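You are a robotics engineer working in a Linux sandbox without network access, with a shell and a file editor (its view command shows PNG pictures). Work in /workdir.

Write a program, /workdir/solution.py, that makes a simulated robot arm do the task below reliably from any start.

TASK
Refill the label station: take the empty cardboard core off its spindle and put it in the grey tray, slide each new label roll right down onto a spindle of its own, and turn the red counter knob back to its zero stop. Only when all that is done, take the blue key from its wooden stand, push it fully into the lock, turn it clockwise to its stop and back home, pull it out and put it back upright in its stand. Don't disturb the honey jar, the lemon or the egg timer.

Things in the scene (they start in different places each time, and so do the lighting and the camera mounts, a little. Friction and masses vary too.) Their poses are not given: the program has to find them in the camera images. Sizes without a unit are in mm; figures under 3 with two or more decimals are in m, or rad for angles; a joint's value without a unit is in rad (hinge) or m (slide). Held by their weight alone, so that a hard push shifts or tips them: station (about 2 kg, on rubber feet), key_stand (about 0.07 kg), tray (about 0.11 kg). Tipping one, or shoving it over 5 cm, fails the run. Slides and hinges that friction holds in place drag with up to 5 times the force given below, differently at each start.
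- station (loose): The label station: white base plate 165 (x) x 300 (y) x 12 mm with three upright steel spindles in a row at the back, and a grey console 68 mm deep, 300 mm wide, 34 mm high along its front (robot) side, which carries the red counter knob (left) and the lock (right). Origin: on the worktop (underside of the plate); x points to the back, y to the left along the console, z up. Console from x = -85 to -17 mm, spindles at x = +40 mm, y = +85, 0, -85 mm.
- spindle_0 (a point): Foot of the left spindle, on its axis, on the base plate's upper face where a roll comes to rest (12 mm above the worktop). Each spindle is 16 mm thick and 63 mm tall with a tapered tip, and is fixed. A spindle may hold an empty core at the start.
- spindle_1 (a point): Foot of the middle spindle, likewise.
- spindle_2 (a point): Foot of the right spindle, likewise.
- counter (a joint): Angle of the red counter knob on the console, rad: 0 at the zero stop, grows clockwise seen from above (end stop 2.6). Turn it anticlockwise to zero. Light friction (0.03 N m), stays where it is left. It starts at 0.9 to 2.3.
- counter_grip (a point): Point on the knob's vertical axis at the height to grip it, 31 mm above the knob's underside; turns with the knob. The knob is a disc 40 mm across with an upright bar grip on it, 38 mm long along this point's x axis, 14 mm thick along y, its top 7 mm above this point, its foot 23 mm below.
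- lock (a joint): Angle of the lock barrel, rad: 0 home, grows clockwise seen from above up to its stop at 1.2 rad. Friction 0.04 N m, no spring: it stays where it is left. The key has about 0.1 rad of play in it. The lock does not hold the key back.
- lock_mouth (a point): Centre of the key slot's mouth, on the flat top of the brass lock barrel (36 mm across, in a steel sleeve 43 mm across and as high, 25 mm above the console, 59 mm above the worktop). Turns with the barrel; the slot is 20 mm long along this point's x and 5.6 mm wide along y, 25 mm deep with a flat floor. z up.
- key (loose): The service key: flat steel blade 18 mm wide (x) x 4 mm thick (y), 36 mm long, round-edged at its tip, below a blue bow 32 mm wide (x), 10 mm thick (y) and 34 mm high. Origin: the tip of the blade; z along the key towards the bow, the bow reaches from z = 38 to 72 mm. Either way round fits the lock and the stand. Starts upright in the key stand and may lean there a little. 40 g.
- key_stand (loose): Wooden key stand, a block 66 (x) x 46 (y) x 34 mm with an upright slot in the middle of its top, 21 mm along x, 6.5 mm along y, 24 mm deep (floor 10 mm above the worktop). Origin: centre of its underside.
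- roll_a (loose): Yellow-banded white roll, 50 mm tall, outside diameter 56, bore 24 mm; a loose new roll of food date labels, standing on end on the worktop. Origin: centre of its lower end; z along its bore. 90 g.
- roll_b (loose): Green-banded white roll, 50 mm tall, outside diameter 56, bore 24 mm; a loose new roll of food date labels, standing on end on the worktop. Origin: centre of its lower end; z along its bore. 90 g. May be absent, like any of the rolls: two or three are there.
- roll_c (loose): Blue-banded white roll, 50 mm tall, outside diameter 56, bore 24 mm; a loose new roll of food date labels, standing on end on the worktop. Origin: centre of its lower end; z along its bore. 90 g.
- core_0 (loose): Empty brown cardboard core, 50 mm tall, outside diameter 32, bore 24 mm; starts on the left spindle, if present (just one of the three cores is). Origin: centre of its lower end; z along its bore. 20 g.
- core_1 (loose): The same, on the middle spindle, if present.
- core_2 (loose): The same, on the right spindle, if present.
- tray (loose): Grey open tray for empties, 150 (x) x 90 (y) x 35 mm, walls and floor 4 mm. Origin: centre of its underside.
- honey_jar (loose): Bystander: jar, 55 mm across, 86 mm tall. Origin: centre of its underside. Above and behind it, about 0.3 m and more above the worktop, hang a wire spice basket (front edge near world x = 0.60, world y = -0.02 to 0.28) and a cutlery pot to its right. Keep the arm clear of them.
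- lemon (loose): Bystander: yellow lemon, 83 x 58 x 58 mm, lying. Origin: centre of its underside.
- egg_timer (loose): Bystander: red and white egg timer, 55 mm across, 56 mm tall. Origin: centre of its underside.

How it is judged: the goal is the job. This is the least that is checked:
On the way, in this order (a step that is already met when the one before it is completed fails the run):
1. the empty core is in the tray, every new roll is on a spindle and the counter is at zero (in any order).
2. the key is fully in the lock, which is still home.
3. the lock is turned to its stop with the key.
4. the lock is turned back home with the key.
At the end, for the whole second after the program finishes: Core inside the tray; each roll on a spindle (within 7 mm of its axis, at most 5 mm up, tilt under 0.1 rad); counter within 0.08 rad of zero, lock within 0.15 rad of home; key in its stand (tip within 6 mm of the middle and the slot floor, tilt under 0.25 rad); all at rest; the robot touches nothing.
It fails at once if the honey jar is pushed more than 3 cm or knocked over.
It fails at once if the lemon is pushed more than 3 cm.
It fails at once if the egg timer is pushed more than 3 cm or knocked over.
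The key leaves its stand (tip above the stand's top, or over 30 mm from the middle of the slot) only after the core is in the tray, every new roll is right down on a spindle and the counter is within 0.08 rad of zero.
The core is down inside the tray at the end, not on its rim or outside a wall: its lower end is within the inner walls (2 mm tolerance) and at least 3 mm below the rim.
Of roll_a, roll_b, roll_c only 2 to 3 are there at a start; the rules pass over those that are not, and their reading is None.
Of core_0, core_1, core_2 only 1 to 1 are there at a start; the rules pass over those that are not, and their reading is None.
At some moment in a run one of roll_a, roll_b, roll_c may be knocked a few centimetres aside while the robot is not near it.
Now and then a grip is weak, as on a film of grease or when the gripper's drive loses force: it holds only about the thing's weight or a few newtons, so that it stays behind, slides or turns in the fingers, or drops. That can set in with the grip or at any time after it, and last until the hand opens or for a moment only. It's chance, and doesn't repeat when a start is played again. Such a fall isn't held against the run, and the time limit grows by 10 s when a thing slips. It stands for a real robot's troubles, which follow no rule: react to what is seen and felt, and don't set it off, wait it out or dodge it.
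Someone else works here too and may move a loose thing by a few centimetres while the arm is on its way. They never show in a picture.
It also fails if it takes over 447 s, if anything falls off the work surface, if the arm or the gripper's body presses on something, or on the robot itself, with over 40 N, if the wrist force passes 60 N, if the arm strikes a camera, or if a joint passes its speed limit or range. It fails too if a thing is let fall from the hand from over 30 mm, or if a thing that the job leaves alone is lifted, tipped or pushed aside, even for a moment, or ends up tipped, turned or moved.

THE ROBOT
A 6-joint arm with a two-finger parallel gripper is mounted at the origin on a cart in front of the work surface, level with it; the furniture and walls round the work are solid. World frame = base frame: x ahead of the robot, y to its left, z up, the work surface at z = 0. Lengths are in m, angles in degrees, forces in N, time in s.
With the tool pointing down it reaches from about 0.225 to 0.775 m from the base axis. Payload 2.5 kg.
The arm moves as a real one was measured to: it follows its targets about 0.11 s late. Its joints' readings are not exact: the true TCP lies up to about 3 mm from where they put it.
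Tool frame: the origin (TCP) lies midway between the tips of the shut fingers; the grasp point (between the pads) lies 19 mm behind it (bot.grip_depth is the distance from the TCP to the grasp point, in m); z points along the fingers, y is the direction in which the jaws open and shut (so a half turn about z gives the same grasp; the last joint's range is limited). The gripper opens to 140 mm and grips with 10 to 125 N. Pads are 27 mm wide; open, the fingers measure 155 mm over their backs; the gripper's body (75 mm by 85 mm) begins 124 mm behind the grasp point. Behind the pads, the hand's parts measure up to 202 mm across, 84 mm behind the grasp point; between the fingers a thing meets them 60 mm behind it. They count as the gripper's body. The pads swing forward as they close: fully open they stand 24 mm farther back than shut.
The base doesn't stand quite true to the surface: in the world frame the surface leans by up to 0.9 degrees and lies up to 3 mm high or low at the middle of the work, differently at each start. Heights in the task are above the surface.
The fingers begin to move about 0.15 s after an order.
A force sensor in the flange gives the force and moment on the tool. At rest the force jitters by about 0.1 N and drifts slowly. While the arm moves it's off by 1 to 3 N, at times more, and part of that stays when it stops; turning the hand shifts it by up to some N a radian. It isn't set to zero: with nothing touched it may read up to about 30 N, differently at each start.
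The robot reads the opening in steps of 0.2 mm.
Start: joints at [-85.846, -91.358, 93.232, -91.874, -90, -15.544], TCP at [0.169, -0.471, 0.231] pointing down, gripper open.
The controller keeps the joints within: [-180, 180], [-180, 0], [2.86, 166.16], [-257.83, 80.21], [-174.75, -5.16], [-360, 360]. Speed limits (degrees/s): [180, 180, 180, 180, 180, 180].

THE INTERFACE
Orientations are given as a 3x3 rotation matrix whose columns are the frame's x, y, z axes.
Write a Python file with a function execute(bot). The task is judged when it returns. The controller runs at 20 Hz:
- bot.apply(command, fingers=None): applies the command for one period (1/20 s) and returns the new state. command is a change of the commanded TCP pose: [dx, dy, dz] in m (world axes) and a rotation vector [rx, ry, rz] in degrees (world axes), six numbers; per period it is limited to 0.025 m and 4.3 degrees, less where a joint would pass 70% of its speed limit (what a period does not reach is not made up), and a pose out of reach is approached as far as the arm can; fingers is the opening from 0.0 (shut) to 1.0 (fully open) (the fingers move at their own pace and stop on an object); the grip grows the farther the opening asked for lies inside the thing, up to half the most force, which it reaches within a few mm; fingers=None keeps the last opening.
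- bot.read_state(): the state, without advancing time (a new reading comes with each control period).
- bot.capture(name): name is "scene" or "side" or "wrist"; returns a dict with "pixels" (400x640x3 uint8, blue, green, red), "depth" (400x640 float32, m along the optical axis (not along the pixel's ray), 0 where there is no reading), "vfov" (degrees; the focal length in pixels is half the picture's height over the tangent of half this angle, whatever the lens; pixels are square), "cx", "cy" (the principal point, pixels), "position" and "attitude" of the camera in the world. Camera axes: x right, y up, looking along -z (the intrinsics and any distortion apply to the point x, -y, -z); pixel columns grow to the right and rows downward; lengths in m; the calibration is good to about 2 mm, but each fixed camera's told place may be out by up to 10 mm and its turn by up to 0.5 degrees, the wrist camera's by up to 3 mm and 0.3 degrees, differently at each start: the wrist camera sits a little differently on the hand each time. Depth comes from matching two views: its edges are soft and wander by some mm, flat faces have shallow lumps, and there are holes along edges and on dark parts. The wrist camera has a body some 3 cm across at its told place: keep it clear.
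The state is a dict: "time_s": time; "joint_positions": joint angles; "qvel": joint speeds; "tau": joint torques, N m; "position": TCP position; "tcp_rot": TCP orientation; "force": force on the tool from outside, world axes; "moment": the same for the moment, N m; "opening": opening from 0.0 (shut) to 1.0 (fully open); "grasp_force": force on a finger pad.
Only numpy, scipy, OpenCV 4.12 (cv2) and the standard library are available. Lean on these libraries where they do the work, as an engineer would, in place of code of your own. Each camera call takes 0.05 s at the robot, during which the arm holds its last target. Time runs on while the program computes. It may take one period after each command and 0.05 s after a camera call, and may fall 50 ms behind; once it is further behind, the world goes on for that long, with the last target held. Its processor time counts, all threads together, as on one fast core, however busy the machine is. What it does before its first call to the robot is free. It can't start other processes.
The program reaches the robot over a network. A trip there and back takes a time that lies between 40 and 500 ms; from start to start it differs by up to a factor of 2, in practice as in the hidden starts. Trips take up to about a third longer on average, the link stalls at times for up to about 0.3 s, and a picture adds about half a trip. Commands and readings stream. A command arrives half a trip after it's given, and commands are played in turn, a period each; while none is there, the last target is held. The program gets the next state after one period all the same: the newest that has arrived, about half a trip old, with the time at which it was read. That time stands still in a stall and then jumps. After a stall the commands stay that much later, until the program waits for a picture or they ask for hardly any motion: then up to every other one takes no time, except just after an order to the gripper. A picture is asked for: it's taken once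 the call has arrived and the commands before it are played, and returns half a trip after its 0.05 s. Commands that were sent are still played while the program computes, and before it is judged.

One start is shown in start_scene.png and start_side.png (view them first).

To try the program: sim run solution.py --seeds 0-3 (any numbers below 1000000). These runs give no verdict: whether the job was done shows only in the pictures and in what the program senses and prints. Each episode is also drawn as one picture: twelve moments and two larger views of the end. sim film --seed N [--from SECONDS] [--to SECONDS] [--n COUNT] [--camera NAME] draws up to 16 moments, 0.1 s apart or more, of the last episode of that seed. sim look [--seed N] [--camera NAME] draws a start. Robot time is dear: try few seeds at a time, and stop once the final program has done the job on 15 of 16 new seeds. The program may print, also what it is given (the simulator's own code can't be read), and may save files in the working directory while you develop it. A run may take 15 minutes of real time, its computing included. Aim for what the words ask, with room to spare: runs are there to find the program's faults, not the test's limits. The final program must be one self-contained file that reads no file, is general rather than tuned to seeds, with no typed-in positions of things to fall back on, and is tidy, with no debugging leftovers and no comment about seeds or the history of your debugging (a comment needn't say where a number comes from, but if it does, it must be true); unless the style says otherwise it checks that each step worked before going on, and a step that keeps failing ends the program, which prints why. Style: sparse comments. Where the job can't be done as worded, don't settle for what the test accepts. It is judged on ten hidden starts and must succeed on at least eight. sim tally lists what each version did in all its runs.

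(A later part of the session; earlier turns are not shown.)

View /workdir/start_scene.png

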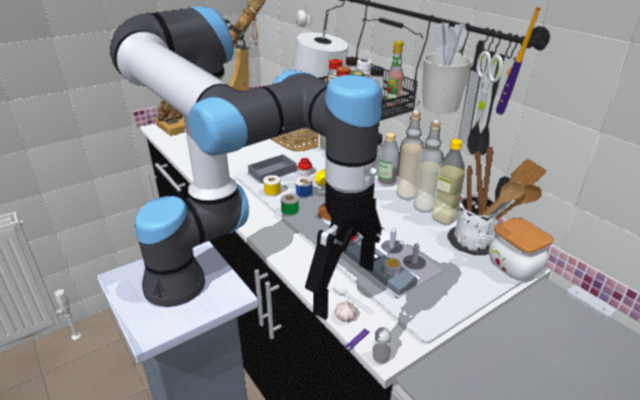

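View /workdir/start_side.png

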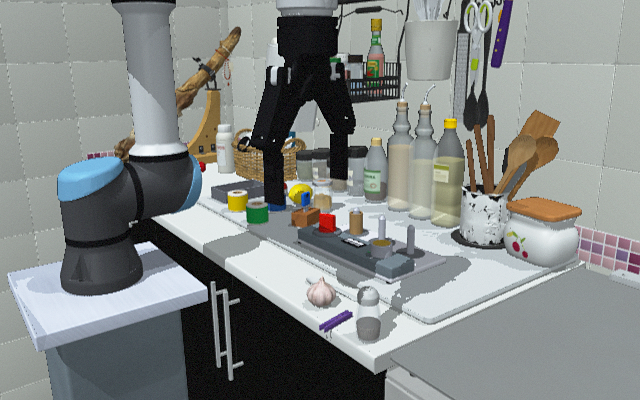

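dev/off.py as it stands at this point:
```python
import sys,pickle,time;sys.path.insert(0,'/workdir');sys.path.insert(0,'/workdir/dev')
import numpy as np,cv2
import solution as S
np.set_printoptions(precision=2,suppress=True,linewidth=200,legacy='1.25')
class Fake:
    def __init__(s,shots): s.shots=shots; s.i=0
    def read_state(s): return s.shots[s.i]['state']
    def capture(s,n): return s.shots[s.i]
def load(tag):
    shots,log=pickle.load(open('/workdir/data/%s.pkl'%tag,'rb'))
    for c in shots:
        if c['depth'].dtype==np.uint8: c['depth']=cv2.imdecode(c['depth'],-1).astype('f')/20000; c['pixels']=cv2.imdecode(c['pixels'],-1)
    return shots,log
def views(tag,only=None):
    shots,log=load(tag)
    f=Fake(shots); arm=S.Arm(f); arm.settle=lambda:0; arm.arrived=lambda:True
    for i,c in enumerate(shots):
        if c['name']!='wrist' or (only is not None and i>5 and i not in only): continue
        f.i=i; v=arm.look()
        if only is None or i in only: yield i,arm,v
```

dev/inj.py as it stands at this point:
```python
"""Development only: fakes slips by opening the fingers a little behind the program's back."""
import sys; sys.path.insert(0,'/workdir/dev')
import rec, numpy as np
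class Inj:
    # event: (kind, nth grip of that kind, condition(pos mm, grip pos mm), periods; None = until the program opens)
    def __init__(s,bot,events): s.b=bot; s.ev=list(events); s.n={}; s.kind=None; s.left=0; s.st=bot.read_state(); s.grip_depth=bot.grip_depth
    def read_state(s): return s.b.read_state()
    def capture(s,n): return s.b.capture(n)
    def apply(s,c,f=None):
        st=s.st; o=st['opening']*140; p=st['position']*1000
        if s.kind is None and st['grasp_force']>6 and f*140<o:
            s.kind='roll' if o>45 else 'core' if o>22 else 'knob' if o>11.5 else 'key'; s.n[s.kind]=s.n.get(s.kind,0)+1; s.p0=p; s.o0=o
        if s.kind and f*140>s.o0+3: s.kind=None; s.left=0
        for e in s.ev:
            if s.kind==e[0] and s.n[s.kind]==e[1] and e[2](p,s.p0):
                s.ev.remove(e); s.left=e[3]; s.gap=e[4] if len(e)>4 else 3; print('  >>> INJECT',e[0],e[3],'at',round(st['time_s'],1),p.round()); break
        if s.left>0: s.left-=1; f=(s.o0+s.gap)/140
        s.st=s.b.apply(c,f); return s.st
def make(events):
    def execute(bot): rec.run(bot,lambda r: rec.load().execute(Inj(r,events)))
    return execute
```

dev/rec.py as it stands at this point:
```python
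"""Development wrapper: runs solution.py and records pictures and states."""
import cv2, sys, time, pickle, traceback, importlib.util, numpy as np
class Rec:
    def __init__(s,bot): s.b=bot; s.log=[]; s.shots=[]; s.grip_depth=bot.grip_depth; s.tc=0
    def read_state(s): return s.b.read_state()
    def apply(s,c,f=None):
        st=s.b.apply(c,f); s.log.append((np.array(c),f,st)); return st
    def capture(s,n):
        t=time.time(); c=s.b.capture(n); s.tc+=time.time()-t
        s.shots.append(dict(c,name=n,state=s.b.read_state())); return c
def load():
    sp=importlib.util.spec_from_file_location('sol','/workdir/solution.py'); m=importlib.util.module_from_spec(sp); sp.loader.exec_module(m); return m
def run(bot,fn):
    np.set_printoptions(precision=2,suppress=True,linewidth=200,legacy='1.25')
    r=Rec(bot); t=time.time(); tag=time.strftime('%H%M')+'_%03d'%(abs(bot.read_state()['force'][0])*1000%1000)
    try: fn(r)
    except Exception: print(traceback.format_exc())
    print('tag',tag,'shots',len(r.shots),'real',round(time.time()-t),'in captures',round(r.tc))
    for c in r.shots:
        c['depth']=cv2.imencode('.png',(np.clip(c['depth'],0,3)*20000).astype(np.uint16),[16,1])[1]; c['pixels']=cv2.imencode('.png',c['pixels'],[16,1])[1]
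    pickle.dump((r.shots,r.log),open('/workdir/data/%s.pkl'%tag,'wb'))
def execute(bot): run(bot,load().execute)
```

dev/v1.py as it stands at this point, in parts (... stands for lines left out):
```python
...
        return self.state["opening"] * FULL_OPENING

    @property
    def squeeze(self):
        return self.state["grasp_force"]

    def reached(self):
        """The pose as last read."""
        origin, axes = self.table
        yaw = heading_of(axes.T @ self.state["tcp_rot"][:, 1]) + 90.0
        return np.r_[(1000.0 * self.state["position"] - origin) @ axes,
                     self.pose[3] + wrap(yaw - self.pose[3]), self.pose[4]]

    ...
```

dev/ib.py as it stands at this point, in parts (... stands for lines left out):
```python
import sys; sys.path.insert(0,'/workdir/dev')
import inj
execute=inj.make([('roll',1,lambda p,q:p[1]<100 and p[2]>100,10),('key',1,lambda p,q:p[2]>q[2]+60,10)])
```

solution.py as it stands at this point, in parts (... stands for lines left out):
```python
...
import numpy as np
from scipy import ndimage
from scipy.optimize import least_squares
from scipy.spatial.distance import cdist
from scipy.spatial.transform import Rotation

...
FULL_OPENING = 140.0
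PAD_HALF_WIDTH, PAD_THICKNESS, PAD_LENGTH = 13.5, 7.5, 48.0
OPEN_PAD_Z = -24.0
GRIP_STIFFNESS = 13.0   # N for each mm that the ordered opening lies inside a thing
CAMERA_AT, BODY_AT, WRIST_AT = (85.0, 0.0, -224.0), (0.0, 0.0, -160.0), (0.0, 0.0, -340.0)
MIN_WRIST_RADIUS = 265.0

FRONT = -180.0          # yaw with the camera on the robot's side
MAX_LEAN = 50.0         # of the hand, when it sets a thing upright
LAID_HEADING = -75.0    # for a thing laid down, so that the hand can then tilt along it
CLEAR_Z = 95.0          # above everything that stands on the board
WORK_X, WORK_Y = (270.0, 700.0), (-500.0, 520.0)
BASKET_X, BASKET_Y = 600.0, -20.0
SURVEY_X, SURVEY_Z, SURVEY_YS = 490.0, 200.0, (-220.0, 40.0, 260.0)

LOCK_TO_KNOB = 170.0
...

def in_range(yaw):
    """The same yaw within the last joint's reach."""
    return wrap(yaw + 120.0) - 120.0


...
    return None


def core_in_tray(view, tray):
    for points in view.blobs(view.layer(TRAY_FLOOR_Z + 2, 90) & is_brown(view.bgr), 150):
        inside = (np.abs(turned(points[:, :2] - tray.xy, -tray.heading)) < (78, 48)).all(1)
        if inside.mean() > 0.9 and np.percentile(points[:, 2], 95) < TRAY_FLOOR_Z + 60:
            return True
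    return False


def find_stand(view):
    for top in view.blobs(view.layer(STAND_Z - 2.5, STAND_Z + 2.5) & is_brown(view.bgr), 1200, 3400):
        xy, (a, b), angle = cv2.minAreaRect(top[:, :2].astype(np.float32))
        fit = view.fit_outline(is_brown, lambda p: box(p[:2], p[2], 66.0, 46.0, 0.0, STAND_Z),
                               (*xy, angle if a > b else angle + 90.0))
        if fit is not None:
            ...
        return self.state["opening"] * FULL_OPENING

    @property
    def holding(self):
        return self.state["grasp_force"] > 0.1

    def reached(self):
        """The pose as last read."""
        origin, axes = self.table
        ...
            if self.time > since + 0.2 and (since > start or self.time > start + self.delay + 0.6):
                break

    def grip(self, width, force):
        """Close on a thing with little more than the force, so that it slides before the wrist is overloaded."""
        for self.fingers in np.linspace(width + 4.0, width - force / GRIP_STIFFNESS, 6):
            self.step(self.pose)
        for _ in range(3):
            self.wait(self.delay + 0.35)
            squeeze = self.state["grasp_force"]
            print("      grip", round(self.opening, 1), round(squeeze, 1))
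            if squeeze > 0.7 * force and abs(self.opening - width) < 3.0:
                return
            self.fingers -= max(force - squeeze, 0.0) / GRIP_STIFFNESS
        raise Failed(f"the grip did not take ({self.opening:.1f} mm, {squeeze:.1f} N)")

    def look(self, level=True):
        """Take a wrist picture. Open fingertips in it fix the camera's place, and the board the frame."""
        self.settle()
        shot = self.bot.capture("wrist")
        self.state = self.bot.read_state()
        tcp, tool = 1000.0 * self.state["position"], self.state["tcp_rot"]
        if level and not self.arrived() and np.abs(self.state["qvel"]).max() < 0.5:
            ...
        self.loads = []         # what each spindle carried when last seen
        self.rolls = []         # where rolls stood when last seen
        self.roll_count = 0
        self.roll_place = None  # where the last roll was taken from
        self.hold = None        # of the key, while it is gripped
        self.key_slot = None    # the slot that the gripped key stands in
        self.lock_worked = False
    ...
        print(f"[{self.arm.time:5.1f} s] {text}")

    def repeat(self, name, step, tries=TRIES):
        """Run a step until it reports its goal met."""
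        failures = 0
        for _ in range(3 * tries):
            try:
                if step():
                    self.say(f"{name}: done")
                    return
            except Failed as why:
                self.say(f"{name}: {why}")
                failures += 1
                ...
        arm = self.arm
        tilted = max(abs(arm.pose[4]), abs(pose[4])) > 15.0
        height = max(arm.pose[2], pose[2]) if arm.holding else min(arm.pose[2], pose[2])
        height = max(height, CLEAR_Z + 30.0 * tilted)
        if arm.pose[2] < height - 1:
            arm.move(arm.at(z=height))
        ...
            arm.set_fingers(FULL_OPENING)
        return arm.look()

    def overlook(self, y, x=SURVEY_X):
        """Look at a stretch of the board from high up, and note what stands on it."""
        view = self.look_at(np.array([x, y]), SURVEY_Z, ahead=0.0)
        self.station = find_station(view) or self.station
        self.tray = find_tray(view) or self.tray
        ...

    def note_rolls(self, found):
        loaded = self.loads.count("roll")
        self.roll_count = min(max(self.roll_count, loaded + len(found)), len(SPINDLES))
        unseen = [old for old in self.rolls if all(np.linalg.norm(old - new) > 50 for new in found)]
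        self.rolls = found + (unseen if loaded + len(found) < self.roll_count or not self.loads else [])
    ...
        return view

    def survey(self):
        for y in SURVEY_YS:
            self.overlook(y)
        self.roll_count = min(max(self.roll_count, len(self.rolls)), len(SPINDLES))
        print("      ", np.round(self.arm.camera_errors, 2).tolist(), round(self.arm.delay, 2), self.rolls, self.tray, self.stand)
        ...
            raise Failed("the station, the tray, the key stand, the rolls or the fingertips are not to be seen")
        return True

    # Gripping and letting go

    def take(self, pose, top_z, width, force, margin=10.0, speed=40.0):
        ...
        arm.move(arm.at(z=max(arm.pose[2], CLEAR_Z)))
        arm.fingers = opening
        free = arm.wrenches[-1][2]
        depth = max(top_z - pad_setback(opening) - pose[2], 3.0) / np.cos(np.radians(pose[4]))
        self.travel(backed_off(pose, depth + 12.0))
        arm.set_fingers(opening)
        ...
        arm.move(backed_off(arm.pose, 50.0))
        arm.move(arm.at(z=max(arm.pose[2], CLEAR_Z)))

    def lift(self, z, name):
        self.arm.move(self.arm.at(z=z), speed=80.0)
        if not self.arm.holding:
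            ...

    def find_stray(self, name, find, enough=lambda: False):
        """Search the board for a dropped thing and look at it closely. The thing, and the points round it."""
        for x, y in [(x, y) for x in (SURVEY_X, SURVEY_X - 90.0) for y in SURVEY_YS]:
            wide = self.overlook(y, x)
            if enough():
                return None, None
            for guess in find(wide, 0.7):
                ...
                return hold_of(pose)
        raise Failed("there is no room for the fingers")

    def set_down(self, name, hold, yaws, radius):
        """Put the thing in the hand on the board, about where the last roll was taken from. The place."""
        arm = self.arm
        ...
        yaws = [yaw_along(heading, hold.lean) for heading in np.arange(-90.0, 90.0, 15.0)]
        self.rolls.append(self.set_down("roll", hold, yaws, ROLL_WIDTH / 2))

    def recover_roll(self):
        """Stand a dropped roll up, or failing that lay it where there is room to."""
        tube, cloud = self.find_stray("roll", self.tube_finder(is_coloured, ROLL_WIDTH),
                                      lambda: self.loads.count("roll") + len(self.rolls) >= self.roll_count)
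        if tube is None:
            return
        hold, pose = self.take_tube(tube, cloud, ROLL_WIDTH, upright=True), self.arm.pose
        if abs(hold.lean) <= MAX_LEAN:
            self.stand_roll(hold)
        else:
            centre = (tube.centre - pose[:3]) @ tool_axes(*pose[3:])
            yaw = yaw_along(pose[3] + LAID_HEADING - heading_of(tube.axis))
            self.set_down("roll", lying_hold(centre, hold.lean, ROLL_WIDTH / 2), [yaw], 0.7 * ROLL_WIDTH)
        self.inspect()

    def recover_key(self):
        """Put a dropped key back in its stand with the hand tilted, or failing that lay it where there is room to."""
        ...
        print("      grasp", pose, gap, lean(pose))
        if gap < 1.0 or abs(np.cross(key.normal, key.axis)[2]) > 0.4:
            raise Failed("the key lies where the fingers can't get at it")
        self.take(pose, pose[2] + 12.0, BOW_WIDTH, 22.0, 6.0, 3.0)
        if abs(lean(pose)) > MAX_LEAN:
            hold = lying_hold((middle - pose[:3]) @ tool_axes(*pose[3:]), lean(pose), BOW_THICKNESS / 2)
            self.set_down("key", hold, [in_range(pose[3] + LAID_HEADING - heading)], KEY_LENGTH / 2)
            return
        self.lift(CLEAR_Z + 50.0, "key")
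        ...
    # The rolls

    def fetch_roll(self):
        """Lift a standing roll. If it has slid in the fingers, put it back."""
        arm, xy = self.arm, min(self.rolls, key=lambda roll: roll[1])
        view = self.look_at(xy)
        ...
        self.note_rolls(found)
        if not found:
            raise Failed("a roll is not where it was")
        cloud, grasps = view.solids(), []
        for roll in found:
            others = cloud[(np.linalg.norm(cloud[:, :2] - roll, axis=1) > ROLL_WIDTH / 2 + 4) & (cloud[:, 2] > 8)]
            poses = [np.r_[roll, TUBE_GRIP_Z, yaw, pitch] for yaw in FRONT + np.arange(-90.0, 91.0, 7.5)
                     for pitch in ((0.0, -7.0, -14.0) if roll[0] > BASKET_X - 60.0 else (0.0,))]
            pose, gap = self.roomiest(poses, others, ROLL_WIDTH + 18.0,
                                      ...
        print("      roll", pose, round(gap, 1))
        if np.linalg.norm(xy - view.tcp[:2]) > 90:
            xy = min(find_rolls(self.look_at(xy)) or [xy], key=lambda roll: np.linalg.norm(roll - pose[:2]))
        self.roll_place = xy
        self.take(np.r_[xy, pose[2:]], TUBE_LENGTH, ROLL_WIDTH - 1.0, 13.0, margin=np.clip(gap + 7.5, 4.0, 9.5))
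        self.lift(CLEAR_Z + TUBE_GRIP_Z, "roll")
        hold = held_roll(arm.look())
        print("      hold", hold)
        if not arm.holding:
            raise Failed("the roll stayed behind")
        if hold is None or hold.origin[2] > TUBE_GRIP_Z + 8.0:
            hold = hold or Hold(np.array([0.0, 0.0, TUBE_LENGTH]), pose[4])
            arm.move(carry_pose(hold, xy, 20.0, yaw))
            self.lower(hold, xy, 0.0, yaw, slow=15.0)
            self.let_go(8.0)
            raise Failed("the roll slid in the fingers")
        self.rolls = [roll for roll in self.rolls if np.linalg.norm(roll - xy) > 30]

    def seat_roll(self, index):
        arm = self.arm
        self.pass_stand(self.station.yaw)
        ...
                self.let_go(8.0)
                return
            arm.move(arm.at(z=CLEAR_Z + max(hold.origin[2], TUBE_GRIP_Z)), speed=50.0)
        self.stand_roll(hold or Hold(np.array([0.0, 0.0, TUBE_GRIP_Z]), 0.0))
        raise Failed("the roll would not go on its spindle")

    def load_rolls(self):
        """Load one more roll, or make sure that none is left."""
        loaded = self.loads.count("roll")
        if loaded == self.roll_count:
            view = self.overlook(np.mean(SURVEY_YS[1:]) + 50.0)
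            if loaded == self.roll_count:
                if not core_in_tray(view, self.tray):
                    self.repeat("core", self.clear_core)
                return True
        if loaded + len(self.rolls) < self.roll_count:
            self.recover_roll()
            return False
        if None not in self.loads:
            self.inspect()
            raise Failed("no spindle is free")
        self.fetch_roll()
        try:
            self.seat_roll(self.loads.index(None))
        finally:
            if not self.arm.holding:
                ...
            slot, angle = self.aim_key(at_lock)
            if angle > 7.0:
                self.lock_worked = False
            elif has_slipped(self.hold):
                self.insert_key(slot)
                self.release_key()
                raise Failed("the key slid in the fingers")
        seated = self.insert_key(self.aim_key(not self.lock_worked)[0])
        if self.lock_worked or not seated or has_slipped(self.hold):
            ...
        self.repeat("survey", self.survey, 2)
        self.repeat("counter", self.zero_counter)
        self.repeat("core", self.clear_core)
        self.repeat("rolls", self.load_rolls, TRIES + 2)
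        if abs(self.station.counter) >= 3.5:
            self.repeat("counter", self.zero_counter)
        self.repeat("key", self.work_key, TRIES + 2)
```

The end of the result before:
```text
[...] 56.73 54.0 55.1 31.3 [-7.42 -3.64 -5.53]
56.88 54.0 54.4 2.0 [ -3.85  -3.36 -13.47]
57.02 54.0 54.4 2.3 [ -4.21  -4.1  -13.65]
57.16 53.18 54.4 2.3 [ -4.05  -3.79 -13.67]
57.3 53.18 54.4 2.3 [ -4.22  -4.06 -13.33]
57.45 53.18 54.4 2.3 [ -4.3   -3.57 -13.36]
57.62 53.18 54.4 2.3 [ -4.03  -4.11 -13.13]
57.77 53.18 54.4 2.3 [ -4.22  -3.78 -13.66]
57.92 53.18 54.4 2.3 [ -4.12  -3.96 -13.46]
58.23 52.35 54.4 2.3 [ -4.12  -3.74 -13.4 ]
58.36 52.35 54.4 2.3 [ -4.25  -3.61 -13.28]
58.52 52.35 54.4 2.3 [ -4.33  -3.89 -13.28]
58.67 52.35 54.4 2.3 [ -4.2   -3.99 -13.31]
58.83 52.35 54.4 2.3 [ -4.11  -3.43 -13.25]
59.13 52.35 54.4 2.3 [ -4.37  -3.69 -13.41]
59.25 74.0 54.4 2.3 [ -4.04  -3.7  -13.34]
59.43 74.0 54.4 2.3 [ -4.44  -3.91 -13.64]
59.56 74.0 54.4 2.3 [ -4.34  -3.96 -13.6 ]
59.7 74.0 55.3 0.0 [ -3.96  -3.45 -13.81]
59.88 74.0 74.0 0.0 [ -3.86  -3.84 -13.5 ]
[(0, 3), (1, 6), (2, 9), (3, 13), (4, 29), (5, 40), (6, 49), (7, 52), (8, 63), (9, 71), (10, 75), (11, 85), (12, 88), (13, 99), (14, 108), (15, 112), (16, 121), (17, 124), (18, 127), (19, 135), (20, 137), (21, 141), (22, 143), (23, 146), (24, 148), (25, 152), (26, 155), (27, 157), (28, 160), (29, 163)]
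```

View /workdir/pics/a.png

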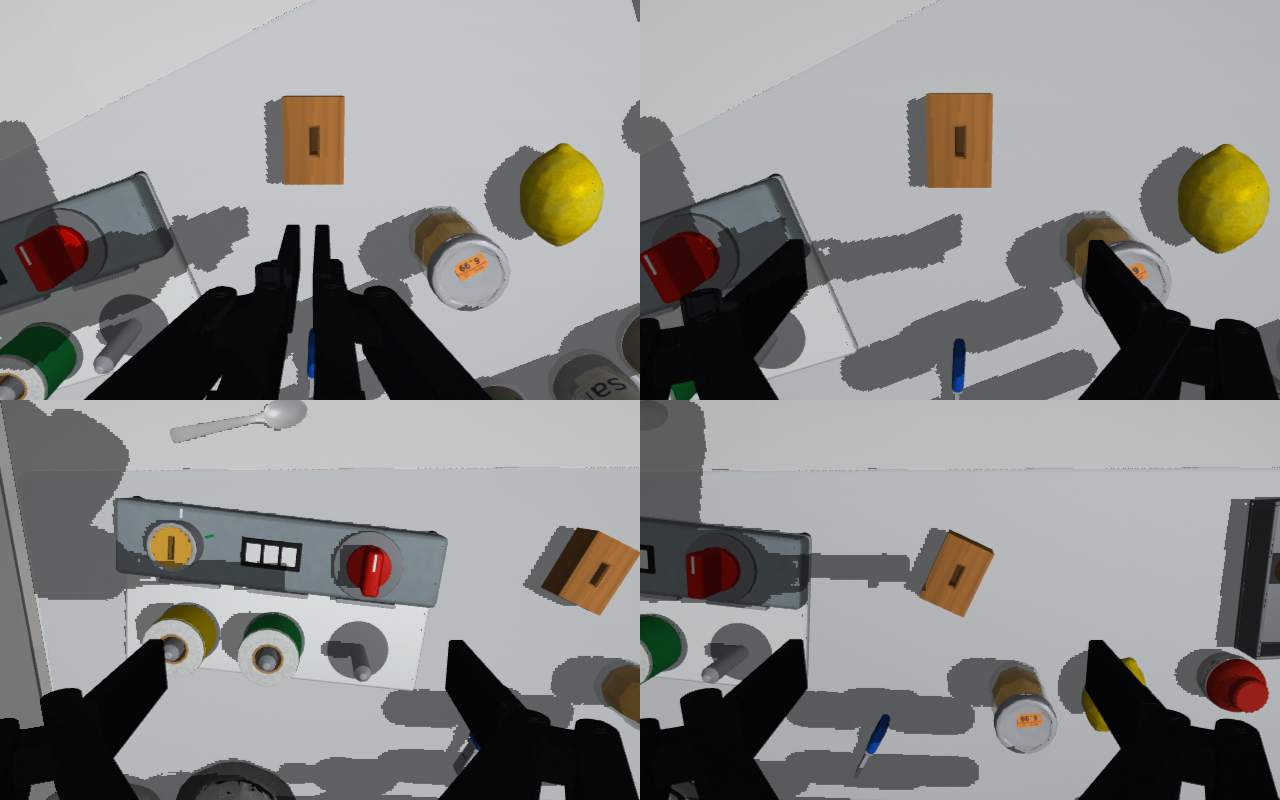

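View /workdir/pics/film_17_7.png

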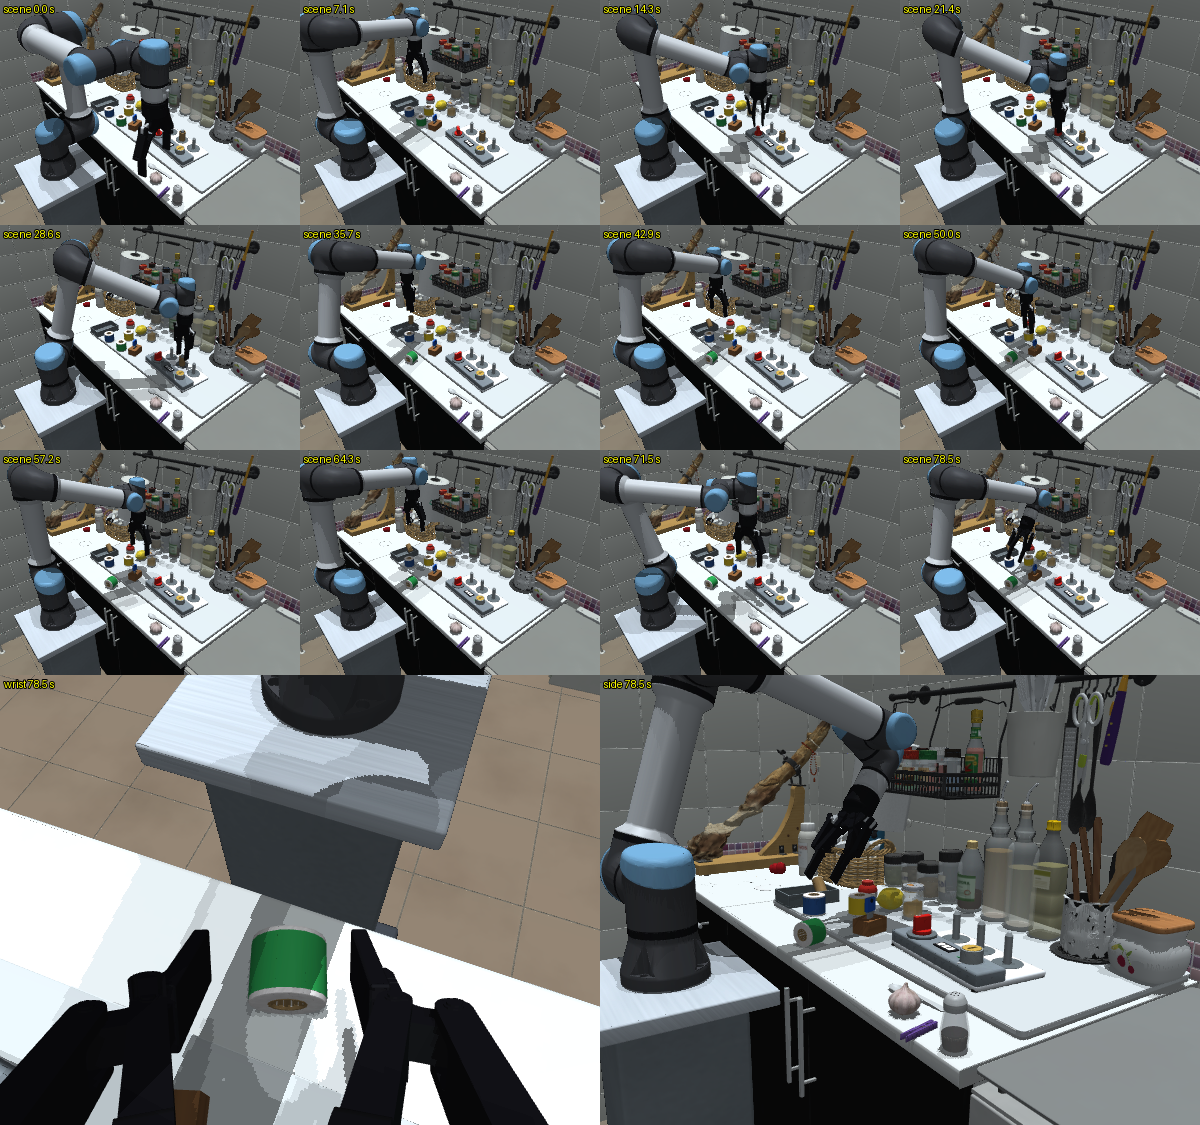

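```bash
cd /workdir; cat > dev/t9.py <<'E'
from off import *
import glob
for t in sorted(glob.glob('data/07*.pkl')):
    _,L=pickle.load(open(t,'rb'))
    g=np.array([l[2]['grasp_force'] for l in L]);o=np.array([l[2]['opening']*140 for l in L]);f=np.array([l[1]*140 for l in L]);T=np.array([l[2]['time_s'] for l in L])
    lab,n=S.ndimage.label(g>0.3)
    for k in range(1,n+1):
        i=np.where(lab==k)[0]
        if len(i)>15 and o[i[5]]>45: print(t[5:13],round(T[i[0]]),' '.join('%.1f/%.1f/%.0f'%(f[j],o[j],g[j]) for j in i[[2,4,6,8,12,min(30,len(i)-1),len(i)//2]]),'min',g[i[8:-8]].min().round())
E
python3 dev/t9.py
```

```text
0711_473 54 54.0/54.8/20 54.0/54.8/20 54.0/54.8/20 53.5/54.8/20 53.5/54.8/20 54.5/54.4/26 54.5/54.6/21 min 20.0
0711_473 77 54.0/54.4/12 54.0/54.4/12 54.0/54.4/12 54.0/54.4/12 53.5/54.4/12 53.9/54.1/18 53.9/54.1/18 min 12.0
0711_473 100 54.0/54.6/15 54.0/54.6/15 54.0/54.6/15 53.5/54.6/15 53.5/54.6/15 54.1/54.3/20 54.1/54.3/20 min 15.0
0711_492 56 54.0/54.6/16 54.0/54.6/16 54.0/54.6/16 53.5/54.6/16 53.5/54.3/8 53.1/53.8/20 53.1/53.8/20 min 5.0
0711_492 79 54.0/56.4/7 54.0/55.1/29 54.0/55.1/29 54.0/55.1/29 53.5/55.1/29 55.2/54.8/35 55.2/55.4/23 min 23.0
0711_492 103 54.0/54.6/19 54.0/54.6/19 53.5/54.6/19 53.5/54.6/19 53.5/54.6/19 54.4/54.4/24 54.4/54.6/21 min 19.0
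0711_625 55 54.0/56.3/7 54.0/55.1/28 54.0/55.1/29 54.0/55.1/29 53.5/55.1/29 55.1/54.8/34 55.1/55.3/22 min 22.0
0711_625 79 54.0/54.6/18 54.0/54.6/18 54.0/54.6/18 53.5/54.6/18 53.5/54.6/18 53.5/54.4/24 54.3/54.4/21 min 18.0
0711_625 103 54.0/54.3/8 54.0/54.3/8 53.5/54.3/8 53.5/54.3/8 53.5/54.3/8 53.7/54.1/15 53.7/54.1/15 min 8.0
0711_904 52 54.0/55.1/23 54.0/54.9/25 54.0/54.9/25 53.5/54.9/25 53.5/54.9/25 54.8/54.9/22 54.8/54.9/22 min 22.0
0711_904 74 54.0/54.9/26 54.0/54.9/26 54.0/54.9/26 53.5/54.9/26 53.5/54.9/26 55.0/55.1/22 55.0/55.1/22 min 22.0
0711_904 95 54.0/55.3/8 54.0/54.6/19 54.0/54.6/19 53.5/54.6/19 53.5/54.6/19 54.4/54.4/25 54.4/54.6/21 min 19.0
0720_236 108 54.0/54.9/18 54.0/54.8/20 54.0/54.8/20 54.0/54.8/20 54.0/54.8/20 54.0/54.8/20 54.0/54.8/20 min 20.0
0720_236 124 53.8/54.9/26 53.8/54.8/26 53.8/54.8/26 53.8/54.8/26 53.8/54.8/26 53.8/54.8/26 53.8/54.8/26 min 26.0
0720_386 65 54.0/56.4/9 54.0/55.1/31 54.0/55.1/31 54.0/55.1/31 54.0/55.1/31 54.0/55.1/31 54.0/55.1/31 min 31.0
0720_386 67 54.0/54.9/26 54.0/54.9/26 54.0/54.9/26 54.0/54.9/26 54.0/54.9/26 54.0/54.9/26 54.0/54.9/26 min 26.0
0720_386 81 54.0/55.9/18 54.0/55.1/31 54.0/55.1/31 54.0/55.1/31 54.0/55.1/31 54.0/55.1/31 54.0/55.1/31 min 31.0
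0742_236 50 54.0/54.8/20 54.0/54.8/20 54.0/54.8/20 54.0/54.8/20 54.0/54.8/20 54.0/54.8/20 54.0/54.8/20 min 20.0
0742_236 72 54.0/55.3/27 54.0/55.1/29 54.0/55.1/29 54.0/55.1/29 54.0/55.1/29 54.0/55.1/29 54.0/55.1/29 min 29.0
0749_386 57 54.0/54.4/2 54.0/54.4/2 53.2/54.4/2 53.2/54.4/2 53.2/54.4/2 52.4/54.4/2 52.4/54.4/2 min 2.0
0749_386 67 54.0/54.3/8 54.0/54.3/8 54.0/54.3/8 54.0/54.3/8 53.6/54.3/8 53.6/54.1/13 53.6/54.1/13 min 8.0
0749_386 93 54.0/55.8/19 54.0/55.1/31 54.0/54.3/7 54.0/54.3/8 54.0/54.4/5 53.4/54.4/5 53.4/54.4/5 min 5.0
0749_386 104 54.0/54.3/8 54.0/54.3/8 54.0/54.3/8 54.0/54.3/8 53.6/54.3/8 53.6/54.1/13 53.6/54.1/13 min 8.0
```

```bash
cd /workdir; python3 - <<'E'
s=open('solution.py').read()
def rep(a,b,n=1):
    global s
    assert s.count(a)==n,(a,s.count(a))
    s=s.replace(a,b)
def between(a,b,new):
    global s
    i=s.index(a);j=s.index(b,i);s=s[:i]+new+s[j:]
rep('(0.0, 0.0, -340.0)','(0.0, 0.0, -370.0)')
rep('MIN_WRIST_RADIUS = 265.0','MIN_WRIST_RADIUS = 250.0')
rep('return wrap(yaw + 120.0) - 120.0','return wrap(yaw + 90.0) - 90.0')
rep('WORK_X, WORK_Y = (270.0, 700.0)','WORK_X, WORK_Y = (240.0, 700.0)')
rep('''SURVEY_X, SURVEY_Z, SURVEY_YS = 490.0, 200.0, (-220.0, 40.0, 260.0)''','''OVERLOOK_Z = 200.0
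SURVEY = [(490.0, y) for y in (-220.0, 40.0, 260.0)]
SEARCH = [(430.0, y) for y in (180.0, -60.0, -300.0)] + [(510.0, y) for y in (-180.0, 60.0, 300.0)]''')
between('def core_in_tray','def find_stand','''def core_in_tray(view, tray):
    """True if the core stands or lies on the tray's floor."""
    for points in view.blobs(view.layer(TRAY_FLOOR_Z + 2, 90) & is_cardboard(view.bgr), 150):
        if (np.abs(turned(points[:, :2] - tray.xy, -tray.heading)) < (78, 48)).all(1).mean() > 0.9:
            top_z = np.percentile(points[:, 2], 95)
            rim = cv2.minAreaRect(points[points[:, 2] > top_z - 3.5, :2].astype(np.float32))[1]
            if top_z < TRAY_FLOOR_Z + CORE_WIDTH + 2.5 or top_z < TRAY_FLOOR_Z + TUBE_LENGTH + 2.5 and min(rim) > 24:
                return True
    return False


''')
between('    def grip(self, width, force):','    def look(self','''    def grip(self, width, force):
        """Close on a thing with little more than the force, so that it slides before the wrist is overloaded."""
        for _ in range(2):
            for self.fingers in np.linspace(width + 4.0, width - force / GRIP_STIFFNESS, 6):
                self.step(self.pose)
            for _ in range(2):
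                self.wait(self.delay + 0.35)
                print("      grip", round(self.opening, 1), round(self.squeeze, 1))
                if self.squeeze > 0.7 * force and abs(self.opening - width) < 3.0:
                    return
                found = f"{self.opening:.1f} mm, {self.squeeze:.1f} N"
                self.fingers -= max(force - self.squeeze, 0.0) / GRIP_STIFFNESS
            if self.squeeze < 0.1:
                width -= 1.5
            self.set_fingers(width + 6.0)
        raise Failed(f"the grip did not take ({found})")

''')
rep('''    @property
    def holding(self):
        return self.state["grasp_force"] > 0.1
''','''    @property
    def squeeze(self):
        return self.state["grasp_force"]

    @property
    def holding(self):
        return self.squeeze > 0.1
''')
rep('''        """Run a step until it reports its goal met."""''','''        """Run a step until it reports its goal met. The number of times it failed."""''')
rep('''                    self.say(f"{name}: done")
                    return
''','''                    self.say(f"{name}: done")
                    return failures
''')
rep('CLEAR_Z + 30.0 * tilted','CLEAR_Z + 45.0 * tilted')
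rep('''    def overlook(self, y, x=SURVEY_X):''','''    def overlook(self, xy):''')
rep('np.array([x, y]), SURVEY_Z, ahead=0.0','np.array(xy), OVERLOOK_Z, ahead=0.0')
between('        for y in SURVEY_YS:\n            self.overlook(y)','    # Gripping','''        for xy in SURVEY:
            self.overlook(xy)
        print("      ", np.round(self.arm.camera_errors, 2).tolist(), round(self.arm.delay, 2), self.rolls)
        for name, seen in (("station", self.station), ("tray", self.tray), ("key stand", self.stand),
                           ("rolls", self.rolls), ("fingertips", self.arm.camera_errors)):
            if not seen:
                raise Failed(f"can't see the {name}")
        self.roll_count = int(np.clip(len(self.rolls), 2, len(SPINDLES)))
        self.roll_area = np.mean(self.rolls, axis=0)
        return True

''')
between('        depth = max(top_z - pad_setback','    def lift(self','''        level = max(top_z - pad_setback(opening) - 2.0, pose[2])
        self.travel(np.r_[pose[:2], level + 14.0, pose[3:]])
        arm.set_fingers(opening)
        arm.move(arm.at(z=level), speed=30.0)
        zero = arm.tare()
        try:
            if zero[2] > free + 8.0 or arm.feel(line(arm.pose, pose, speed), zero, force=7.0):
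                raise Failed("the fingers met something on the way down")
            arm.grip(width, force)
        except Failed:
            self.let_go(opening - arm.opening)
            raise

    def let_go(self, margin=10.0):
        arm = self.arm
        arm.set_fingers(arm.opening + margin)
        arm.move(arm.at(z=max(arm.pose[2] + 50.0, CLEAR_Z)))

''')
rep('''        for x, y in [(x, y) for x in (SURVEY_X, SURVEY_X - 90.0) for y in SURVEY_YS]:
            wide = self.overlook(y, x)
''','''        for xy in SEARCH:
            wide = self.overlook(xy)
            if xy == SEARCH[0]:
                self.ground = wide.solids()
''')
between('    def set_down(self','    def recover_roll','''    def free_place(self, radius):
        """A place with room round it on the board, near where the rolls stood."""
        ground = self.ground
        on_board = np.abs(ground[:, 2]) < 3.5
        places = ground[on_board & (ground[:, 0] < BASKET_X - 100.0)][::12, :2]
        places = places[np.linalg.norm(places - self.roll_area, axis=1) < 130.0]
        room = KDTree(ground[~on_board, :2]).query(places, k=[3])[0].ravel()
        if not (room > radius + 3.0).any():
            raise Failed("there is no free place on the board")
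        return places[np.argmax(np.minimum(room, radius + 25.0) - 0.05 * np.linalg.norm(places - self.roll_area, axis=1))]

    def set_down(self, name, hold, xy, yaws):
        """Put the thing in the hand on the board, with one of the yaws."""
        arm = self.arm
        self.lift(max(arm.pose[2] + 40.0, CLEAR_Z + 45.0), name)
        pose, gap = self.roomiest([carry_pose(hold, xy, 0.0, yaw) for yaw in yaws], self.ground[self.ground[:, 2] > 3.5],
                                  arm.opening + 10.0, lambda p: 0.01 * abs(p[3] - arm.pose[3]))
        print("      set down", xy, pose, gap)
        self.travel(carry_pose(hold, xy, 35.0, pose[3]))
        self.lower(hold, xy, -2.0, pose[3], slow=14.0)
        self.let_go()

    def stand_roll(self, hold, xy):
        self.set_down("roll", hold, xy, [yaw_along(heading, hold.lean) for heading in np.arange(-90.0, 90.0, 15.0)])
        self.rolls.append(xy)

''')
rep('''        hold, pose = self.take_tube(tube, cloud, ROLL_WIDTH, upright=True), self.arm.pose
        if abs(hold.lean) <= MAX_LEAN:
            self.stand_roll(hold)''','''        place = self.free_place(ROLL_WIDTH / 2 + 5.0)
        hold, pose = self.take_tube(tube, cloud, ROLL_WIDTH, upright=True), self.arm.pose
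        if abs(hold.lean) <= MAX_LEAN:
            self.stand_roll(hold, place)''')
rep('ROLL_WIDTH / 2), [yaw], 0.7 * ROLL_WIDTH)\n        self.inspect()\n','ROLL_WIDTH / 2), place, [yaw])\n        if "other" in self.loads:\n            self.inspect()\n')
rep('''        self.take(pose, pose[2] + 12.0, BOW_WIDTH''','''        place = self.free_place(KEY_LENGTH / 2)
        self.take(pose, pose[2] + 12.0, BOW_WIDTH''')
rep('''hold, [in_range(pose[3] + LAID_HEADING - heading)], KEY_LENGTH / 2)''','''hold, place, [in_range(pose[3] + LAID_HEADING - heading)])''')
rep('from scipy.spatial.distance import cdist','from scipy.spatial import KDTree')
rep('''        self.roll_place = None  # where the last roll was taken from
''','''        self.roll_area = None   # the middle of where the rolls stood at first
        self.ground = None      # the points there, when last seen with an empty hand
''')
rep('''        self.roll_place = xy
''','')
rep('''        cloud, grasps = view.solids(), []
        for roll in found:
            others = cloud[(np.linalg.norm(cloud[:, :2] - roll, axis=1) > ROLL_WIDTH / 2 + 4) & (cloud[:, 2] > 8)]''','''        cloud, grasps = view.solids(), []
        self.ground = cloud
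        for roll in found:
            others = cloud[(np.linalg.norm(cloud[:, :2] - roll, axis=1) > ROLL_WIDTH / 2 + 4) & (cloud[:, 2] > 8)]''')
rep('''        """Lift a standing roll. If it has slid in the fingers, put it back."""''','''        """Lift a standing roll, and put it back if the grip is poor. Where it stood."""''')
rep('''        if hold is None or hold.origin[2] > TUBE_GRIP_Z + 8.0:''','''        if hold is None or hold.origin[2] > TUBE_GRIP_Z + 8.0 or arm.squeeze < WEAK_GRIP:''')
rep('the roll slid in the fingers','the grip on the roll gave way')
rep('''        self.rolls = [roll for roll in self.rolls if np.linalg.norm(roll - xy) > 30]
''','''        self.rolls = [roll for roll in self.rolls if np.linalg.norm(roll - xy) > 30]
        return xy
''')
rep('def seat_roll(self, index):','def seat_roll(self, index, source):')
rep('TUBE_GRIP_Z]), 0.0))\n        raise Failed("the roll would','TUBE_GRIP_Z]), 0.0), source)\n        raise Failed("the roll would')
rep('''        self.fetch_roll()
        try:
            self.seat_roll(self.loads.index(None))''','''        source = self.fetch_roll()
        try:
            self.seat_roll(self.loads.index(None), source)''')
between('        if loaded == self.roll_count:\n            view','        if loaded + len(self.rolls) <','''        if loaded == len(SPINDLES):
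            return True
        if loaded == self.roll_count:
            view = self.overlook(SEARCH[0])
            if loaded == self.roll_count:
                if not self.tube_finder(is_coloured, ROLL_WIDTH)(view, 0.88):
                    return True
                self.roll_count += 1
''')
rep('''            elif has_slipped(self.hold):
                self.insert_key(slot)
                self.release_key()
                raise Failed("the key slid in the fingers")''','''            elif has_slipped(self.hold) or self.arm.squeeze < WEAK_GRIP:
                self.insert_key(slot)
                self.release_key()
                raise Failed("the grip on the key gave way")''')
rep('GRIP_STIFFNESS = 13.0 ','WEAK_GRIP = 6.0\nGRIP_STIFFNESS = 13.0 ')
rep('''        self.repeat("rolls", self.load_rolls, TRIES + 2)
''','''        if self.repeat("rolls", self.load_rolls, 2 * TRIES):
            self.repeat("core", self.clear_core)
''')
rep('''        self.roll_count = min(max(self.roll_count, loaded''','''        self.roll_count = min(max(self.roll_count, loaded''')
open('solution.py','w').write(s)
E
python3 - <<'E'
import sys; sys.path.insert(0,'/workdir/dev')
from off import *
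for t in ('0711_492','0711_904','0711_473','0711_625','0749_386','0742_236','0720_236'):
    out=[]
    for i,a,v in views(t):
        tr=S.find_tray(v)
        if tr and i>4: out.append((i,S.core_in_tray(v,tr)))
        if i>20: break
    print(t,out)
E
cat > dev/ib.py <<'E'
import sys; sys.path.insert(0,'/workdir/dev')
import inj
execute=inj.make([('key',1,lambda p,q:p[1]<q[1]-45 and p[2]>130,10)])
E
(sim run dev/ib.py --seeds 2 > b.log 2>&1 & sim run dev/rec.py --seeds 7-9 > a.log 2>&1; wait); grep -v "station\|loads\|blade" a.log b.log -h
```

```text
0711_492 [(5, False), (6, True), (10, False), (13, True), (16, True)]
0711_904 [(5, False), (6, True), (10, True), (13, True), (16, True)]
0711_473 [(5, False), (6, True), (10, True), (13, False), (16, True)]
0711_625 [(5, False), (6, True), (10, True), (13, False), (16, True)]
0749_386 [(5, False), (6, True), (12, True), (13, True), (14, True), (17, True)]
0742_236 [(5, False), (6, True), (7, False), (11, True), (12, True), (15, True)]
0720_236 [(5, False), (7, False), (11, False), (15, False), (18, False), (19, True), (20, True), (21, True)]
seed 7: ran (221.8 s, 9.38 s of it while the program computed)
  peaks (forces smoothed over 0.04 s; joint_speed as a share of its limit): {'wrist_N': 43.72, 'joint_speed': 0.57}; upsets: ['roll_b knocked at 33.3 s']
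  printed:
           [[0.76, -1.42, -1.17], [0.63, -1.41, -1.15], [0.75, -1.41, -1.17]] 0.52 [array([521.26, 190.27]), array([424.08, 123.71]), array([422.33, 249.98])]
    [  8.0 s] survey: done
          grip 12.9 23.7
          stop True 2.9 0.0 24.0
    [ 25.2 s] counter: done
          grip 30.4 10.4
    [ 44.4 s] core: done
          roll [ 519.79  190.42   16.   -187.5     0.  ] 30.2
          grip 54.9 27.1
          hold Hold(origin=array([ 0.11, -0.04, 16.29]), lean=0.2047141194706098, twist=0.0)
          hold Hold(origin=array([ 0.11, -0.03, 16.29]), lean=0.2283831369642884, twist=0.0)
          seat 12.1
          stray Tube(centre=array([322.59,  74.96,  12.44]), axis=array([ 0.94,  0.35, -0.  ]))
          grasp [ 323.45   75.28    5.5  -159.4    -7.5 ] 22.265844531715377 Hold(origin=array([-24.79,  -0.  ,  -3.74]), lean=82.49597275754059, twist=0.0)
          grip 55.1 24.8
          set down [457.35 177.12] [ 457.58  176.24   21.06 -255.     -7.5 ] 39.86933387215073
          stray Tube(centre=array([459.02, 172.41,  27.6 ]), axis=array([-0.27,  0.96, -0.  ]))
          grasp [ 457.69  177.18   22.65 -254.41   45.  ] 14.18829791863027 Hold(origin=array([17.64, -0.  , 10.72]), lean=-44.86785702795045, twist=0.0)
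          grip 55.1 25.8
          set down [498.43 255.42] [ 498.43  250.48   20.04 -270.    -44.87] 12.445107692498569
          roll [ 422.15  250.43   16.   -187.5     0.  ] 31.4
          grip 54.6 17.7
          hold Hold(origin=array([ 0.01, -0.02, 16.08]), lean=0.2868679341771556, twist=0.0)
          hold Hold(origin=array([ 0.12, -0.01, 16.12]), lean=0.16792102495561828, twist=0.0)
          seat 12.4
          roll [ 499.15  254.83   16.   -187.5     0.  ] 25.0
          grip 54.8 22.5
          hold Hold(origin=array([ 0.14, -0.04, 16.14]), lean=0.1804505179239338, twist=0.0)
          hold Hold(origin=array([ 0.13, -0.03, 16.15]), lean=0.20249447593535683, twist=0.0)
          seat 12.4
    [171.6 s] rolls: done
          grip 9.3 21.1
          key Hold(origin=array([ 0.04,  0.  , 40.91]), lean=0.2626692871549939, twist=0.0)
          key Hold(origin=array([ 0.1 ,  0.  , 40.96]), lean=0.18111826078206597, twist=0.0)
          lock [ 467.63 -294.94] 0.0
          floor True 0.06 [-0.1  0.1  2.4]
          stop True -3.7 0.0 21.1
          stop True 3.9 0.0 21.4
          key Hold(origin=array([-0.12,  0.  , 40.87]), lean=0.3703202566094417, twist=0.0)
          lock [ 467.63 -294.85] 0.0
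          key Hold(origin=array([ 0.03,  0.  , 40.95]), lean=0.321668086370562, twist=0.0)
          floor True -0.29 [ 0.1 -0.6  3.8]
    [219.4 s] key: done
    tag 0800_662 shots 31 real 346 in captures 44
seed 8: ran (185.4 s, 4.28 s of it while the program computed)
  peaks (forces smoothed over 0.04 s; joint_speed as a share of its limit): {'wrist_N': 12.13, 'joint_speed': 0.57}; upsets: ['roll_c knocked at 17.2 s', 'roll_a was moved 16 mm at 35.9 s']
  printed:
           [[0.25, -1.57, -1.04], [0.32, -1.56, -0.99], [0.25, -1.57, -1.03]] 0.6 [array([422.4 , 120.91]), array([519.69, 189.83]), array([423.76, 252.47])]
    [  8.8 s] survey: done
          grip 12.9 23.3
          stop True 2.9 0.0 23.3
    [ 24.4 s] counter: done
          grip 30.4 10.3
    [ 46.0 s] core: done
          roll [ 519.5   189.19   16.   -172.5     0.  ] 30.5
          grip 54.6 5.0
          grip 53.9 17.6
          hold Hold(origin=array([ 0.45, -0.05, 16.75]), lean=0.07537330862139946, twist=0.0)
          hold Hold(origin=array([ 0.44, -0.03, 16.75]), lean=0.0977401431254106, twist=0.0)
          seat 12.1
          roll [ 427.49  197.21   16.   -135.      0.  ] 11.1
          grip 54.3 8.2
          grip 54.1 13.2
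          hold Hold(origin=array([-0.14, -0.05, 16.44]), lean=0.05425481549890796, twist=0.0)
          hold Hold(origin=array([-0.11, -0.05, 16.46]), lean=0.03876535101172043, twist=0.0)
          seat 12.1
          roll [ 432.65  266.33   16.   -172.5     0.  ] 12.1
          grip 54.9 26.2
          hold None
    [105.7 s] rolls: the roll stayed behind
          roll [ 436.77  270.47   16.   -142.5     0.  ] 12.8
          grip 54.8 19.7
          hold Hold(origin=array([-0.13, -0.04, 16.61]), lean=0.09684957011447881, twist=0.0)
          hold Hold(origin=array([-0.14, -0.03, 16.59]), lean=0.09643773333148405, twist=0.0)
          seat 11.8
    [128.4 s] rolls: done
    [133.4 s] core: done
          grip 9.3 20.7
          key Hold(origin=array([-0.82,  0.  , 41.59]), lean=-0.2622621651526432, twist=0.0)
          key Hold(origin=array([-1.28,  0.  , 41.5 ]), lean=0.08475327037617383, twist=0.0)
          lock [ 474.2  -295.76] 0.0
          floor True -0.29 [0.5 0.  1.9]
          stop True -3.9 0.0 21.3
          stop True 4.5 0.0 21.0
          key Hold(origin=array([-1.27,  0.  , 41.59]), lean=0.3787965570379259, twist=0.0)
          lock [ 474.17 -295.56] 0.0
          key Hold(origin=array([-1.1 ,  0.  , 41.54]), lean=0.011437273964030608, twist=0.0)
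          floor True -0.81 [ 0.3 -0.5  1.8]
    [183.1 s] key: done
    tag 0800_316 shots 29 real 330 in captures 47
seed 9: ran (162.12 s, 4.03 s of it while the program computed)
  peaks (forces smoothed over 0.04 s; joint_speed as a share of its limit): {'wrist_N': 11.55, 'joint_speed': 0.57}; upsets: ['roll_a was moved 22 mm at 31.9 s', 'roll_c knocked at 56.9 s']
  printed:
           [[1.15, 0.57, -1.0], [1.12, 0.57, -0.94], [1.13, 0.58, -0.98]] 0.52 [array([524.58, 184.04]), array([436.51, 129.04]), array([428.74, 257.54])]
    [  8.0 s] survey: done
          grip 12.9 23.3
          stop True 2.5 0.0 23.3
    [ 22.4 s] counter: done
          grip 30.4 10.3
    [ 42.1 s] core: done
          roll [ 416.91  117.7    16.   -172.5     0.  ] 29.2
          grip 54.4 2.0
          grip 54.4 2.0
          grip 54.3 8.2
          grip 54.1 13.2
          hold Hold(origin=array([-0.45, -0.05, 16.43]), lean=0.12528398141370525, twist=0.0)
          hold Hold(origin=array([-0.42, -0.04, 16.49]), lean=0.1385585568185323, twist=0.0)
          seat 12.4
          roll [ 472.16  226.63   16.   -187.5     0.  ] 12.1
          grip 55.1 30.6
          hold Hold(origin=array([-0.87, -0.01, 16.66]), lean=0.16041052043250156, twist=0.0)
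          hold Hold(origin=array([-0.85, -0.01, 16.7 ]), lean=0.1876520530678629, twist=0.0)
          seat 12.4
          roll [ 427.32  259.09   16.   -172.5     0.  ] 16.6
          grip 54.9 26.2
          hold Hold(origin=array([-0.49, -0.03, 16.57]), lean=0.11253284829373149, twist=0.0)
          hold Hold(origin=array([-0.51, -0.03, 16.61]), lean=0.17772826560465949, twist=0.0)
          seat 12.4
    [112.4 s] rolls: done
          grip 9.3 20.8
          key Hold(origin=array([-0.99,  0.  , 41.53]), lean=-0.03318282567567071, twist=0.0)
          key Hold(origin=array([-0.98,  0.  , 41.49]), lean=-0.16578431600453042, twist=0.0)
          lock [ 488.39 -351.96] -1.0
          floor True -0.29 [-0.6 -0.1  1.7]
          stop True -3.1 0.0 20.6
          stop True 3.9 0.0 20.9
          key Hold(origin=array([-1.09,  0.  , 41.51]), lean=0.04596156739860363, twist=0.0)
          lock [ 488.37 -351.83] 0.0
          key Hold(origin=array([-0.98,  0.  , 41.47]), lean=0.36659101160156554, twist=0.0)
          floor True -0.63 [ 0.3 -0.1  1.9]
    [159.8 s] key: done
    tag 0800_792 shots 25 real 263 in captures 38
seed 7 drawn, picture: /workdir/pics/film_22_7.png
seed 8 drawn, picture: /workdir/pics/film_22_8.png
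seed 9 drawn, picture: /workdir/pics/film_22_9.png
3 run
seed 2: ran (162.63 s, 4.37 s of it while the program computed)
  peaks (forces smoothed over 0.04 s; joint_speed as a share of its limit): {'wrist_N': 17.31, 'joint_speed': 0.57}; upsets: ['roll_a was moved 19 mm at 36.9 s', 'roll_b knocked at 59.9 s']
  printed:
           [[-1.12, -0.15, 0.07], [-1.06, -0.19, -0.06], [-1.12, -0.15, 0.09]] 0.61 [array([510.92, 184.12]), array([427.41, 129.08])]
    [  8.8 s] survey: done
          grip 12.9 23.7
          stop True 2.9 0.0 23.7
    [ 26.5 s] counter: done
          grip 30.4 10.5
    [ 48.0 s] core: done
          roll [ 443.73  120.13   16.   -187.5     0.  ] 11.6
          grip 55.1 31.3
          hold Hold(origin=array([-0.3 , -0.07, 16.19]), lean=0.23693826897602388, twist=0.0)
          hold Hold(origin=array([-0.17, -0.05, 16.22]), lean=0.1004300271310143, twist=0.0)
          seat 12.6
          roll [ 480.02  221.2    16.   -187.5     0.  ] 56.0
          grip 54.3 8.4
          grip 54.4 6.2
          grip 54.3 8.4
          grip 54.1 13.3
          hold Hold(origin=array([-2.31, -0.09, 15.84]), lean=0.20046962060023465, twist=0.0)
          hold Hold(origin=array([-2.23, -0.09, 15.84]), lean=0.1455734679441431, twist=0.0)
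          seat 12.6
    [103.0 s] rolls: done
          grip 10.0 1.7
          grip 10.0 1.7
          grip 9.3 21.2
          key Hold(origin=array([-0.64,  0.  , 40.85]), lean=0.25393404156742805, twist=0.0)
          key Hold(origin=array([-0.55,  0.  , 40.88]), lean=0.22106793843294612, twist=0.0)
          lock [ 453.84 -339.84] 0.0
          floor True 0.4 [1.1 0.6 1.6]
          stop True -3.7 0.0 21.2
          stop True 4.3 0.0 21.5
          key Hold(origin=array([-0.56,  0.  , 40.93]), lean=0.05981862999648199, twist=0.0)
          lock [ 453.91 -339.93] 0.0
          key Hold(origin=array([-0.66,  0.  , 40.9 ]), lean=0.22798891658897635, twist=0.0)
          floor True 0.06 [0.  1.2 1.1]
    [160.3 s] key: done
    tag 0800_386 shots 23 real 247 in captures 37
seed 2 drawn, picture: /workdir/pics/film_19_2.png
1 run
```

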